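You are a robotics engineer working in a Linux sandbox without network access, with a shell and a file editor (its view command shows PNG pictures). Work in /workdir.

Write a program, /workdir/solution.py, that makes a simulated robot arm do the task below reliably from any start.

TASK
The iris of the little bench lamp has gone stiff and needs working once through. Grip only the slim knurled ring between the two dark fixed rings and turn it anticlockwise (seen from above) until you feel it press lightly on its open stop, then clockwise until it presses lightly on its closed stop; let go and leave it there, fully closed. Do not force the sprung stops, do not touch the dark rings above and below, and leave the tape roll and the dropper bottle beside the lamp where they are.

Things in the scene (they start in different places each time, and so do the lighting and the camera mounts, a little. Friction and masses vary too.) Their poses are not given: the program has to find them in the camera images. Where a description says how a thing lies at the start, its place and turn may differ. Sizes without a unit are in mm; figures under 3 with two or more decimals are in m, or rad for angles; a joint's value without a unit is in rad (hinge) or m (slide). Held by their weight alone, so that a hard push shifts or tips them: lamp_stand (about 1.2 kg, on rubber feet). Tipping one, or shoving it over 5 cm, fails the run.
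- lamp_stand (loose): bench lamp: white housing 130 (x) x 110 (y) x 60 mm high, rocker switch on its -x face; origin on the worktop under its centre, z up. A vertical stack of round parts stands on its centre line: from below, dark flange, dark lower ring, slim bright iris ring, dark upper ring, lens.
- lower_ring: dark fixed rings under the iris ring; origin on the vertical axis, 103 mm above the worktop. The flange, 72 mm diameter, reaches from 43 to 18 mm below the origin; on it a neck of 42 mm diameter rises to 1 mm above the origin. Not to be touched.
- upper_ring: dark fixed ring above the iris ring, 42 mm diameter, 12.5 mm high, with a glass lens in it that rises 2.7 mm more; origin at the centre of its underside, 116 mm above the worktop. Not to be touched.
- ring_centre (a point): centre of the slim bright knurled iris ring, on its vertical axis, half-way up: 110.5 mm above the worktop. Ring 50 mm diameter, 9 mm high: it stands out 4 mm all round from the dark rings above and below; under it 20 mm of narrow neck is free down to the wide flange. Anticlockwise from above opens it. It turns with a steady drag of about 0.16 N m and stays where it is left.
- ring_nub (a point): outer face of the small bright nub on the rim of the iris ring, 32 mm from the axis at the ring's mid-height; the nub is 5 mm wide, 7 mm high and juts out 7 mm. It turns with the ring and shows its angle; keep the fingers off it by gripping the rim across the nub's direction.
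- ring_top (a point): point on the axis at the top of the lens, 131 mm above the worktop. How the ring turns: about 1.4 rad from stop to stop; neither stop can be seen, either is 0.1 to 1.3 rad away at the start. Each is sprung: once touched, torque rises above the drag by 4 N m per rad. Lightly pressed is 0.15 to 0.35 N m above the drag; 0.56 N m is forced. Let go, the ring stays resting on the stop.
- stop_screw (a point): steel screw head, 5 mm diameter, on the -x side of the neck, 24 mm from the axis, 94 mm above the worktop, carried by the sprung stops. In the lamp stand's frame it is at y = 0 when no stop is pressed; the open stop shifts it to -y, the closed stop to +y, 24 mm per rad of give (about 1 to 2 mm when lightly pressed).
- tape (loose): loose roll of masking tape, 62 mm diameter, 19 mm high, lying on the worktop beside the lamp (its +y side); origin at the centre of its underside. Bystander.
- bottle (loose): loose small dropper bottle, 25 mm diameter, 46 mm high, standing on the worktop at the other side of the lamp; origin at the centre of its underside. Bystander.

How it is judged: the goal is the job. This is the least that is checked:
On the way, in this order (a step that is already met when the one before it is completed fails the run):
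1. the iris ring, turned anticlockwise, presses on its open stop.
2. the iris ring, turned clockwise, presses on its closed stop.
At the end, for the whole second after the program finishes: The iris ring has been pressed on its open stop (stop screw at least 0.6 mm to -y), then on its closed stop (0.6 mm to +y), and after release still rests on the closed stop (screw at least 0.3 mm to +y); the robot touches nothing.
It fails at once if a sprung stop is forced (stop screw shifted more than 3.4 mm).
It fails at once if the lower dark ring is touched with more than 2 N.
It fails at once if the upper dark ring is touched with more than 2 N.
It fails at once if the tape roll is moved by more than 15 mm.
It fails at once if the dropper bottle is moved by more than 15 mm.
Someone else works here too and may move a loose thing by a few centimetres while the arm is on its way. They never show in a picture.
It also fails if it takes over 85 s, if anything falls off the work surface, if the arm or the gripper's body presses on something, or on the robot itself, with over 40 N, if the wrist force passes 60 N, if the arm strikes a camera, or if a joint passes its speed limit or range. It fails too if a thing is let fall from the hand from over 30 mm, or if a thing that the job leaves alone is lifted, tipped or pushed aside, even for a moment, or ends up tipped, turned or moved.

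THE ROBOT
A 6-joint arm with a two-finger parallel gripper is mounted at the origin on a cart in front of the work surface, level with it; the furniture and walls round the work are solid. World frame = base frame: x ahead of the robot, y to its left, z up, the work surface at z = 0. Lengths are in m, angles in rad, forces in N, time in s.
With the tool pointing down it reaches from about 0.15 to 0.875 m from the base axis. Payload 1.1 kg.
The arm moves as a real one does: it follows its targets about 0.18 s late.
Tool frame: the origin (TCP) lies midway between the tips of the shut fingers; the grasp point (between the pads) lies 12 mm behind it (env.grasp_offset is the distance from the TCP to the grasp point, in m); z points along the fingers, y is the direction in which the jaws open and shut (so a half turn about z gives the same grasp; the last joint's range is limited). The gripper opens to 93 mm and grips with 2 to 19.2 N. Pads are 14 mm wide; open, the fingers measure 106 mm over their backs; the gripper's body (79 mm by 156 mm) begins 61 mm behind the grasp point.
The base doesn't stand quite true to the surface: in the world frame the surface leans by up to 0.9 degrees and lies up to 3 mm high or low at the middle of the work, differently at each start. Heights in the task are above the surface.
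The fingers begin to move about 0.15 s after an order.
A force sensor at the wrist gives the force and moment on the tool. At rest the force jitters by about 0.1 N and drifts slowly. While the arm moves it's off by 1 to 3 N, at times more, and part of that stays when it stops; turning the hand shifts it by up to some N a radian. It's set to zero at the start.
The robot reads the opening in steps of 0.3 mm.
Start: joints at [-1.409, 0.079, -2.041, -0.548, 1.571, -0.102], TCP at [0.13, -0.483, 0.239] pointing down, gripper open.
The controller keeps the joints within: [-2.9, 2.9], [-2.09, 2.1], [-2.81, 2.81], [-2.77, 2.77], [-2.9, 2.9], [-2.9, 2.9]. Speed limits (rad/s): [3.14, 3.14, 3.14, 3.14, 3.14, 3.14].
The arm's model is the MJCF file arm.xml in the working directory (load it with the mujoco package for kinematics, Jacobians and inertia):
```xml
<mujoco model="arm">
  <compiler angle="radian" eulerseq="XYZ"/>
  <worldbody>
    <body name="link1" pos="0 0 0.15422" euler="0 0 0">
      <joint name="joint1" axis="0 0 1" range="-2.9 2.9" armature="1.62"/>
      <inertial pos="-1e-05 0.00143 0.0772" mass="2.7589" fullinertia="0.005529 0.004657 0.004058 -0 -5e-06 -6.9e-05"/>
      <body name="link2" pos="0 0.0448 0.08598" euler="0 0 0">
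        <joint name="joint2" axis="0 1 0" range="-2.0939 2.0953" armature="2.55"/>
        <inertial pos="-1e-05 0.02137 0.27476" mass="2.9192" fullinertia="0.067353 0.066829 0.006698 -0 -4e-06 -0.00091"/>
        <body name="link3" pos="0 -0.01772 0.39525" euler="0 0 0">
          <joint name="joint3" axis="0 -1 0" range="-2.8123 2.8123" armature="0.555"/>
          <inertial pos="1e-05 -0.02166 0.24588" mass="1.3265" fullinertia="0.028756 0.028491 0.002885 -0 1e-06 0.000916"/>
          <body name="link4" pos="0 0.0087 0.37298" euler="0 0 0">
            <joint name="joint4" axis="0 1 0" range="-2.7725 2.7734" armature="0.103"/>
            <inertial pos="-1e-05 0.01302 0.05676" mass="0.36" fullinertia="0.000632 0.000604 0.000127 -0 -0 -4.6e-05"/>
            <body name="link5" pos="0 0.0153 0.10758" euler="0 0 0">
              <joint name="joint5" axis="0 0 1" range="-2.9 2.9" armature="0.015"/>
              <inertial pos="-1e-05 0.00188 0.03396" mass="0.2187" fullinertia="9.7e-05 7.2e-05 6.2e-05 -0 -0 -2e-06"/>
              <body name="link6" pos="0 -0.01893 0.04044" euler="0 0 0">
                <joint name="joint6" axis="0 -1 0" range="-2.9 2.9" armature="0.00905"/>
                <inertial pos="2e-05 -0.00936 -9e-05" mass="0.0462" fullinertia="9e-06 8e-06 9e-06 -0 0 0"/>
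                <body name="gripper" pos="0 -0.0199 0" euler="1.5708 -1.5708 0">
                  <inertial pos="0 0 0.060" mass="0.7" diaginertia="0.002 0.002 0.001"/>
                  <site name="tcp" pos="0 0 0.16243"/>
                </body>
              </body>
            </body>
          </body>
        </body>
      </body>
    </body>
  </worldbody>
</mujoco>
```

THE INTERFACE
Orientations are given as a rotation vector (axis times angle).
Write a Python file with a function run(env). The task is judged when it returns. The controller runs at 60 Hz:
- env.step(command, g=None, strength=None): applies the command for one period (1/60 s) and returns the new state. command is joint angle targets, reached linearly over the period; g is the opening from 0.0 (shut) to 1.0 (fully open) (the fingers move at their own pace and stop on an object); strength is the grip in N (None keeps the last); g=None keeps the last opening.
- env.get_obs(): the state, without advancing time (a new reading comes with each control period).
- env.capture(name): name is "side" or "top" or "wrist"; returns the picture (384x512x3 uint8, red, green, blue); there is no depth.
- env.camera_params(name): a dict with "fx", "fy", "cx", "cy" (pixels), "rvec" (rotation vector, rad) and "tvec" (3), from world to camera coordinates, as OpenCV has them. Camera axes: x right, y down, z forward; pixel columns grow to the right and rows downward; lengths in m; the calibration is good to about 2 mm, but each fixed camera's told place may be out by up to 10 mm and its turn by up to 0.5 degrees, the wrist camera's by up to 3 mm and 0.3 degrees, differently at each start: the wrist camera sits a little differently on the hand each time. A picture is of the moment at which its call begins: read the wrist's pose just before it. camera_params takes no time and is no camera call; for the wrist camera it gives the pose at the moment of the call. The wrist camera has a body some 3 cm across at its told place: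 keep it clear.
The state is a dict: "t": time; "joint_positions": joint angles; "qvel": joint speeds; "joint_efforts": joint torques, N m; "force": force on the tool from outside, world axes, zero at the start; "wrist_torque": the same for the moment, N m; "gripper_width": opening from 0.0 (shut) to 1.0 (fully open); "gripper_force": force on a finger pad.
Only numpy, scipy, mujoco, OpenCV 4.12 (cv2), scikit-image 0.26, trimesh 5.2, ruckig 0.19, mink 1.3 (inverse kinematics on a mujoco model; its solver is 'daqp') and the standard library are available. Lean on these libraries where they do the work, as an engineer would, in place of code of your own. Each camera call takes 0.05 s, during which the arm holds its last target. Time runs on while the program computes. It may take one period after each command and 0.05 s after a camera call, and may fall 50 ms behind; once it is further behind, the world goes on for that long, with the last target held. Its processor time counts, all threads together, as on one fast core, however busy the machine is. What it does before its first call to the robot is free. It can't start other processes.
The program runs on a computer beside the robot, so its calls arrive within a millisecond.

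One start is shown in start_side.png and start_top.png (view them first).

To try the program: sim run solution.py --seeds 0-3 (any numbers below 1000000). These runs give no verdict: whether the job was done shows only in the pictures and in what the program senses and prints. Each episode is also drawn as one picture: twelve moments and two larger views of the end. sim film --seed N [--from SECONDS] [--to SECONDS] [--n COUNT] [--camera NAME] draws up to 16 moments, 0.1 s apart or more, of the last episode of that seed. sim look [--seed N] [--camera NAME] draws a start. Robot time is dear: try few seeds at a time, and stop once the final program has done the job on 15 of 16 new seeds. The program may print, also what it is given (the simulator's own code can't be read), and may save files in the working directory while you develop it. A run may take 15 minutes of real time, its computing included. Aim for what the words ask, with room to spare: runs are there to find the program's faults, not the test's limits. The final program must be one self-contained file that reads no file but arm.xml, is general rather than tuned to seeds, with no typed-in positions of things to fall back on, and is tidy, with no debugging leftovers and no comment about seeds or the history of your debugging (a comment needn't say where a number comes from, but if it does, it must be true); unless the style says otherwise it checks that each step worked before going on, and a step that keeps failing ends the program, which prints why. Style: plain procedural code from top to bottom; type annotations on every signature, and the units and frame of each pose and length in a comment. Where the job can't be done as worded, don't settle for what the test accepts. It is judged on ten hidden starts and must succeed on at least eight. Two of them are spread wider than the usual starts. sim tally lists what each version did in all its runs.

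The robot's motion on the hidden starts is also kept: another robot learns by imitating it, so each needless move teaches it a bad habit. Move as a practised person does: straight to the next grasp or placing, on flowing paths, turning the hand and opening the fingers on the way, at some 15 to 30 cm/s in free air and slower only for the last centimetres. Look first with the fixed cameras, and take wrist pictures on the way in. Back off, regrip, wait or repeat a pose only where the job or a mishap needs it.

View /workdir/start_side.png

View /workdir/start_top.png

```bash
cd /workdir; ls -la; sim --help; sim run --help; sim look --help; sim film --help; nproc
```

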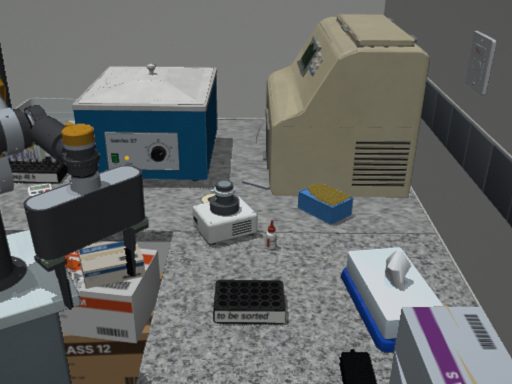

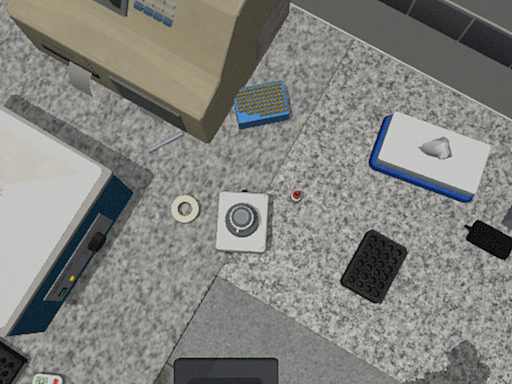

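```text
total 664
drwxr-xr-x  3 agent agent   4096 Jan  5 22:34 .
drwxr-xr-x 23 root  root    4096 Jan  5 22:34 ..
-rw-r--r--  1 agent agent   2072 Jan  1  1970 arm.xml
drwxr-xr-x  2 agent agent   4096 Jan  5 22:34 pics
-rw-r--r--  1 agent agent 269830 Jan  1  1970 start_side.png
-rw-r--r--  1 agent agent 390932 Jan  1  1970 start_top.png
usage: sim [-h] {run,look,film,tally} ...

positional arguments:
  {run,look,film,tally}

options:
  -h, --help            show this help message and exit
usage: sim run [-h] [--seeds SEEDS] [--film] program

positional arguments:
  program

options:
  -h, --help     show this help message and exit
  --seeds SEEDS
  --film
usage: sim look [-h] [--seed SEED] [--camera CAMERA]

options:
  -h, --help       show this help message and exit
  --seed SEED
  --camera CAMERA
usage: sim film [-h] [--seed SEED] [--from START] [--to STOP] [--n N]
                [--camera CAMERA]

options:
  -h, --help       show this help message and exit
  --seed SEED
  --from START
  --to STOP
  --n N
  --camera CAMERA
4
```

```bash
cd /workdir; for s in 1 2 3; do sim look --seed $s; done; sim look --seed 1 --camera wrist; ls pics; sim tally; python -c "import matplotlib; print(1)"
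```

```text
picture: /workdir/pics/look_1.png
picture: /workdir/pics/look_2.png
picture: /workdir/pics/look_3.png
picture: /workdir/pics/look_4.png
look_1.png
look_2.png
look_3.png
look_4.png
no runs yet
Traceback (most recent call last):
  File "<string>", line 1, in <module>
    import matplotlib; print(1)
    ^^^^^^^^^^^^^^^^^
ModuleNotFoundError: No module named 'matplotlib'
```

View /workdir/pics/look_1.png

View /workdir/pics/look_2.png

View /workdir/pics/look_4.png

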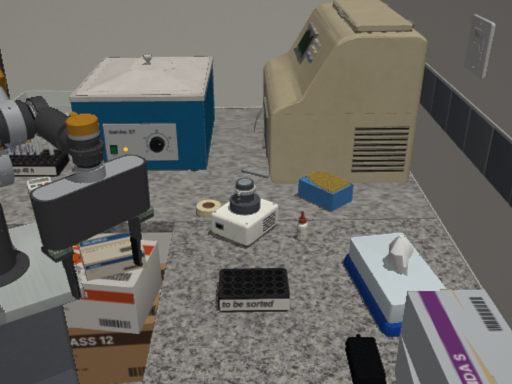

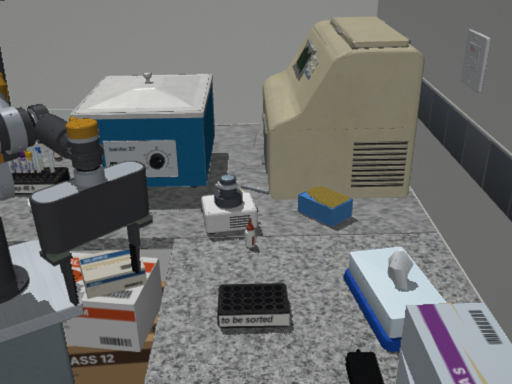

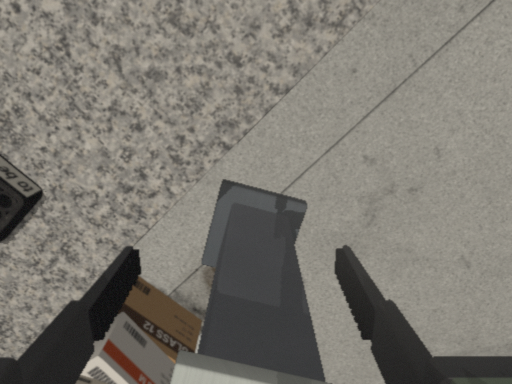

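```bash
cd /workdir; mkdir -p dev; cat > dev/probe0.py <<'E'
import numpy as np, pickle, time, os
def run(env):
    d={'obs':env.get_obs(),'go':env.grasp_offset}
    for n in ['top','side','wrist']:
        d[n]=(env.camera_params(n),env.capture(n))
        print(n,d[n][0])
    print(d['obs'],d['go'])
    pickle.dump(d,open('dev/start_%d.pkl'%(time.time_ns()//1000%10**10),'wb'))
E
sim run dev/probe0.py --seeds 0-7; ls dev
```

```text
seed 0: ran (1.45 s)
  peaks (forces smoothed over 0.04 s; joint_speed as a share of its limit): {'wrist_N': 0.02, 'joint_speed': 0.0}
  printed:
    top {'fx': 619.4245528374054, 'fy': 619.4245528374054, 'cx': 257.0339823879698, 'cy': 190.01830984099234, 'rvec': array([ 2.12300008, -2.12475418,  0.18591712]), 'tvec': array([-0.08615927,  0.59885256,  1.31394244])}
    side {'fx': 552.7031929992912, 'fy': 552.7031929992912, 'cx': 247.32310242677264, 'cy': 189.33939470842682, 'rvec': array([ 1.95000312, -0.56800189,  0.31795017]), 'tvec': array([-0.54099989,  0.19382576,  1.18251268])}
    wrist {'fx': 333.5824999651606, 'fy': 333.5824999651606, 'cx': 252.96778409157773, 'cy': 185.68851590685298, 'rvec': array([-0.4022978 ,  3.03531582,  0.48471753]), 'tvec': array([-0.00567652,  0.43486893,  0.54180652])}
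    {'t': 0.0, 'joint_positions': array([-1.40929924,  0.0792464 , -2.04170339, -0.54762012,  1.57080376,
           -0.10230239]), 'qvel': array([ 4.48682908e-04,  7.30781151e-05, -1.02259568e-03,  6.04286521e-04,
           -3.96475971e-04, -3.13788924e-04]), 'joint_efforts': array([-2.13372405e-02, -9.77908719e+00,  8.54304619e+00, -1.67523183e+00,
           -4.68221031e-03,  4.01580753e-03]), 'force': array([0., 0., 0.]), 'wrist_torque': array([-3.71193880e-05, -5.22281648e-04,  3.15933600e-04]), 'gripper_force': 0.0, 'gripper_width': 0.9988079896907216} 0.0115
seed 1: ran (1.45 s)
  peaks (forces smoothed over 0.04 s; joint_speed as a share of its limit): {'wrist_N': 0.02, 'joint_speed': 0.0}
  printed:
    top {'fx': 619.4245528374054, 'fy': 619.4245528374054, 'cx': 257.0339823879698, 'cy': 190.01830984099234, 'rvec': array([ 2.12776446, -2.16806836,  0.15932863]), 'tvec': array([-0.08753472,  0.56279788,  1.32431553])}
    side {'fx': 552.7031929992912, 'fy': 552.7031929992912, 'cx': 247.32310242677264, 'cy': 189.33939470842682, 'rvec': array([ 2.0019423 , -0.56591728,  0.30938823]), 'tvec': array([-0.55349341,  0.17261026,  1.19103472])}
    wrist {'fx': 333.5824999651606, 'fy': 333.5824999651606, 'cx': 252.96778409157773, 'cy': 185.68851590685298, 'rvec': array([-0.40228096,  3.03531046,  0.48471253]), 'tvec': array([-0.00568022,  0.43487189,  0.54180634])}
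    {'t': 0.0, 'joint_positions': array([-1.40930687,  0.07925314, -2.04169994, -0.54762456,  1.57079381,
           -0.10229921]), 'qvel': array([-4.51882871e-04, -2.04203276e-05, -1.09494972e-04, -4.91011464e-04,
            6.17392406e-04,  4.02891175e-04]), 'joint_efforts': array([ 1.32554058e-01, -9.88696834e+00,  8.51309184e+00, -1.66889741e+00,
            1.50988415e-02,  9.57500240e-03]), 'force': array([0., 0., 0.]), 'wrist_torque': array([0.00605354, 0.00403546, 0.00228104]), 'gripper_force': 0.0, 'gripper_width': 0.9988079896907216} 0.0115
seed 2: ran (1.45 s)
  peaks (forces smoothed over 0.04 s; joint_speed as a share of its limit): {'wrist_N': 0.01, 'joint_speed': 0.0}
  printed:
    top {'fx': 619.4245528374054, 'fy': 619.4245528374054, 'cx': 257.0339823879698, 'cy': 190.01830984099234, 'rvec': array([ 2.08556973, -2.15208016,  0.17437848]), 'tvec': array([-0.07915809,  0.58668717,  1.33939359])}
    side {'fx': 552.7031929992912, 'fy': 552.7031929992912, 'cx': 247.32310242677264, 'cy': 189.33939470842682, 'rvec': array([ 1.94587634, -0.54227069,  0.31937685]), 'tvec': array([-0.54915203,  0.21410431,  1.18146297])}
    wrist {'fx': 333.5824999651606, 'fy': 333.5824999651606, 'cx': 252.96778409157773, 'cy': 185.68851590685298, 'rvec': array([-0.40231458,  3.03563817,  0.48291559]), 'tvec': array([-0.00574681,  0.43558989,  0.54200147])}
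    {'t': 0.0, 'joint_positions': array([-1.40929412,  0.07924737, -2.04053763, -0.5476184 ,  1.57080473,
           -0.10229818]), 'qvel': array([-3.65247916e-04, -3.53730591e-04,  1.05849101e-03, -8.69166891e-04,
           -1.35408676e-05, -9.40478107e-04]), 'joint_efforts': array([-5.70754307e-02, -9.78669346e+00,  9.58274672e+00, -1.67747200e+00,
           -5.72771167e-03, -7.46822701e-03]), 'force': array([0., 0., 0.]), 'wrist_torque': array([-9.29287269e-05,  8.79447293e-04,  6.63185445e-04]), 'gripper_force': 0.0, 'gripper_width': 0.9988079896907216} 0.0115
seed 3: ran (1.45 s)
  peaks (forces smoothed over 0.04 s; joint_speed as a share of its limit): {'wrist_N': 0.01, 'joint_speed': 0.0}
  printed:
    top {'fx': 619.4245528374054, 'fy': 619.4245528374054, 'cx': 257.0339823879698, 'cy': 190.01830984099234, 'rvec': array([ 2.11153191, -2.13862753,  0.18423472]), 'tvec': array([-0.09435435,  0.57772054,  1.3298307 ])}
    side {'fx': 552.7031929992912, 'fy': 552.7031929992912, 'cx': 247.32310242677264, 'cy': 189.33939470842682, 'rvec': array([ 1.98217565, -0.5069745 ,  0.37220193]), 'tvec': array([-0.55470978,  0.14800487,  1.18310556])}
    wrist {'fx': 333.5824999651606, 'fy': 333.5824999651606, 'cx': 252.96778409157773, 'cy': 185.68851590685298, 'rvec': array([-0.40232526,  3.03564268,  0.48292318]), 'tvec': array([-0.00574667,  0.43558916,  0.54200282])}
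    {'t': 0.0, 'joint_positions': array([-1.40929018,  0.07925235, -2.04053879, -0.5476196 ,  1.57081564,
           -0.10229966]), 'qvel': array([-0.00045519,  0.00026982,  0.00028623, -0.00089024, -0.00044157,
           -0.00037698]), 'joint_efforts': array([-1.54134177e-01, -9.90664280e+00,  9.54073903e+00, -1.66058638e+00,
           -7.76998724e-03, -1.67714518e-03]), 'force': array([0., 0., 0.]), 'wrist_torque': array([-0.00476562,  0.00074643,  0.00363295]), 'gripper_force': 0.0, 'gripper_width': 0.9988079896907216} 0.0115
seed 4: ran (1.45 s)
  peaks (forces smoothed over 0.04 s; joint_speed as a share of its limit): {'wrist_N': 0.03, 'joint_speed': 0.0}
  printed:
    top {'fx': 619.4245528374054, 'fy': 619.4245528374054, 'cx': 257.0339823879698, 'cy': 190.01830984099234, 'rvec': array([ 2.09695639, -2.17082454,  0.19577679]), 'tvec': array([-0.08634073,  0.60080481,  1.30397158])}
    side {'fx': 552.7031929992912, 'fy': 552.7031929992912, 'cx': 247.32310242677264, 'cy': 189.33939470842682, 'rvec': array([ 1.98529152, -0.54127268,  0.34641869]), 'tvec': array([-0.56313696,  0.1884456 ,  1.18531102])}
    wrist {'fx': 333.5824999651606, 'fy': 333.5824999651606, 'cx': 252.96778409157773, 'cy': 185.68851590685298, 'rvec': array([-0.40230278,  3.03577451,  0.48211333]), 'tvec': array([-0.00576782,  0.43569364,  0.54203801])}
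    {'t': 0.0, 'joint_positions': array([-1.40930547,  0.07888274, -2.04055691, -0.54762379,  1.57079589,
           -0.10230003]), 'qvel': array([-8.34530193e-05, -3.10579507e-03,  3.99204683e-04, -5.49257246e-04,
           -1.67966986e-04, -1.80483841e-04]), 'joint_efforts': array([ 1.02638625e-01, -1.24583200e+01,  9.55871413e+00, -1.66584780e+00,
           -6.43846024e-03, -5.56747237e-03]), 'force': array([0., 0., 0.]), 'wrist_torque': array([ 0.00084538, -0.00158115,  0.007399  ]), 'gripper_force': 0.0, 'gripper_width': 0.9988079896907216} 0.0115
seed 5: ran (1.45 s)
  peaks (forces smoothed over 0.04 s; joint_speed as a share of its limit): {'wrist_N': 0.03, 'joint_speed': 0.0}
  printed:
    top {'fx': 619.4245528374054, 'fy': 619.4245528374054, 'cx': 257.0339823879698, 'cy': 190.01830984099234, 'rvec': array([ 2.09274532, -2.14246243,  0.18989637]), 'tvec': array([-0.08907697,  0.58853377,  1.32872066])}
    side {'fx': 552.7031929992912, 'fy': 552.7031929992912, 'cx': 247.32310242677264, 'cy': 189.33939470842682, 'rvec': array([ 1.95570342, -0.52687742,  0.29751859]), 'tvec': array([-0.53218826,  0.19278071,  1.19688019])}
    wrist {'fx': 333.5824999651606, 'fy': 333.5824999651606, 'cx': 252.96778409157773, 'cy': 185.68851590685298, 'rvec': array([-0.40231855,  3.03577617,  0.48213135]), 'tvec': array([-0.00575914,  0.43569202,  0.54203729])}
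    {'t': 0.0, 'joint_positions': array([-1.40929616,  0.0789257 , -2.04055952, -0.54761753,  1.57080405,
           -0.10230164]), 'qvel': array([ 0.0001454 , -0.0030738 , -0.00014843, -0.00141083, -0.0003238 ,
            0.00018823]), 'joint_efforts': array([-4.24819729e-02, -1.23026920e+01,  9.61189118e+00, -1.67013521e+00,
           -1.60766217e-02,  4.66236868e-03]), 'force': array([0., 0., 0.]), 'wrist_torque': array([-0.00712073, -0.00250444, -0.0006075 ]), 'gripper_force': 0.0, 'gripper_width': 0.9988079896907216} 0.0115
seed 6: ran (1.45 s)
  peaks (forces smoothed over 0.04 s; joint_speed as a share of its limit): {'wrist_N': 0.02, 'joint_speed': 0.0}
  printed:
    top {'fx': 619.4245528374054, 'fy': 619.4245528374054, 'cx': 257.0339823879698, 'cy': 190.01830984099234, 'rvec': array([ 2.16089815, -2.10746202,  0.17128233]), 'tvec': array([-0.12336571,  0.57165724,  1.34890091])}
    side {'fx': 552.7031929992912, 'fy': 552.7031929992912, 'cx': 247.32310242677264, 'cy': 189.33939470842682, 'rvec': array([ 1.97940182, -0.53545253,  0.32673318]), 'tvec': array([-0.54334997,  0.19200074,  1.20188423])}
    wrist {'fx': 333.5824999651606, 'fy': 333.5824999651606, 'cx': 252.96778409157773, 'cy': 185.68851590685298, 'rvec': array([-0.40228387,  3.03531136,  0.4847132 ]), 'tvec': array([-0.00567937,  0.43487097,  0.54180669])}
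    {'t': 0.0, 'joint_positions': array([-1.40930678,  0.07924913, -2.04170221, -0.54762302,  1.57079355,
           -0.10229837]), 'qvel': array([-0.00029351,  0.00083697,  0.00014191, -0.00051996, -0.00032411,
            0.00016227]), 'joint_efforts': array([ 9.52290364e-02, -9.86343502e+00,  8.52214031e+00, -1.65815350e+00,
            1.31054451e-02,  4.63364929e-03]), 'force': array([0., 0., 0.]), 'wrist_torque': array([ 0.00088074, -0.0047653 ,  0.00328585]), 'gripper_force': 0.0, 'gripper_width': 0.9988079896907216} 0.0115
seed 7: ran (1.45 s)
  peaks (forces smoothed over 0.04 s; joint_speed as a share of its limit): {'wrist_N': 0.02, 'joint_speed': 0.0}
  printed:
    top {'fx': 619.4245528374054, 'fy': 619.4245528374054, 'cx': 257.0339823879698, 'cy': 190.01830984099234, 'rvec': array([ 2.12221015, -2.14963753,  0.20252583]), 'tvec': array([-0.11545041,  0.57571139,  1.3049756 ])}
    side {'fx': 552.7031929992912, 'fy': 552.7031929992912, 'cx': 247.32310242677264, 'cy': 189.33939470842682, 'rvec': array([ 1.9492537 , -0.49983079,  0.34896358]), 'tvec': array([-0.54551929,  0.1676138 ,  1.19568824])}
    wrist {'fx': 333.5824999651606, 'fy': 333.5824999651606, 'cx': 252.96778409157773, 'cy': 185.68851590685298, 'rvec': array([-0.40231958,  3.03564003,  0.48291828]), 'tvec': array([-0.00574974,  0.43558823,  0.54200458])}
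    {'t': 0.0, 'joint_positions': array([-1.40929401,  0.07924644, -2.04053855, -0.54761865,  1.57080938,
           -0.10230086]), 'qvel': array([-2.31198704e-04,  1.28637764e-04,  3.25843967e-05,  6.76762011e-04,
            6.40240595e-04, -7.56646871e-04]), 'joint_efforts': array([-0.10743368, -9.76984223,  9.57847506, -1.65475707, -0.01627546,
           -0.01438596]), 'force': array([0., 0., 0.]), 'wrist_torque': array([ 0.00561555, -0.00195734, -0.00518486]), 'gripper_force': 0.0, 'gripper_width': 0.9988079896907216} 0.0115
8 run
probe0.py
start_8599215918.pkl
start_8599217114.pkl
start_8599273902.pkl
start_8599868056.pkl
start_8602951384.pkl
start_8602975370.pkl
start_8602996668.pkl
start_8604000796.pkl
```

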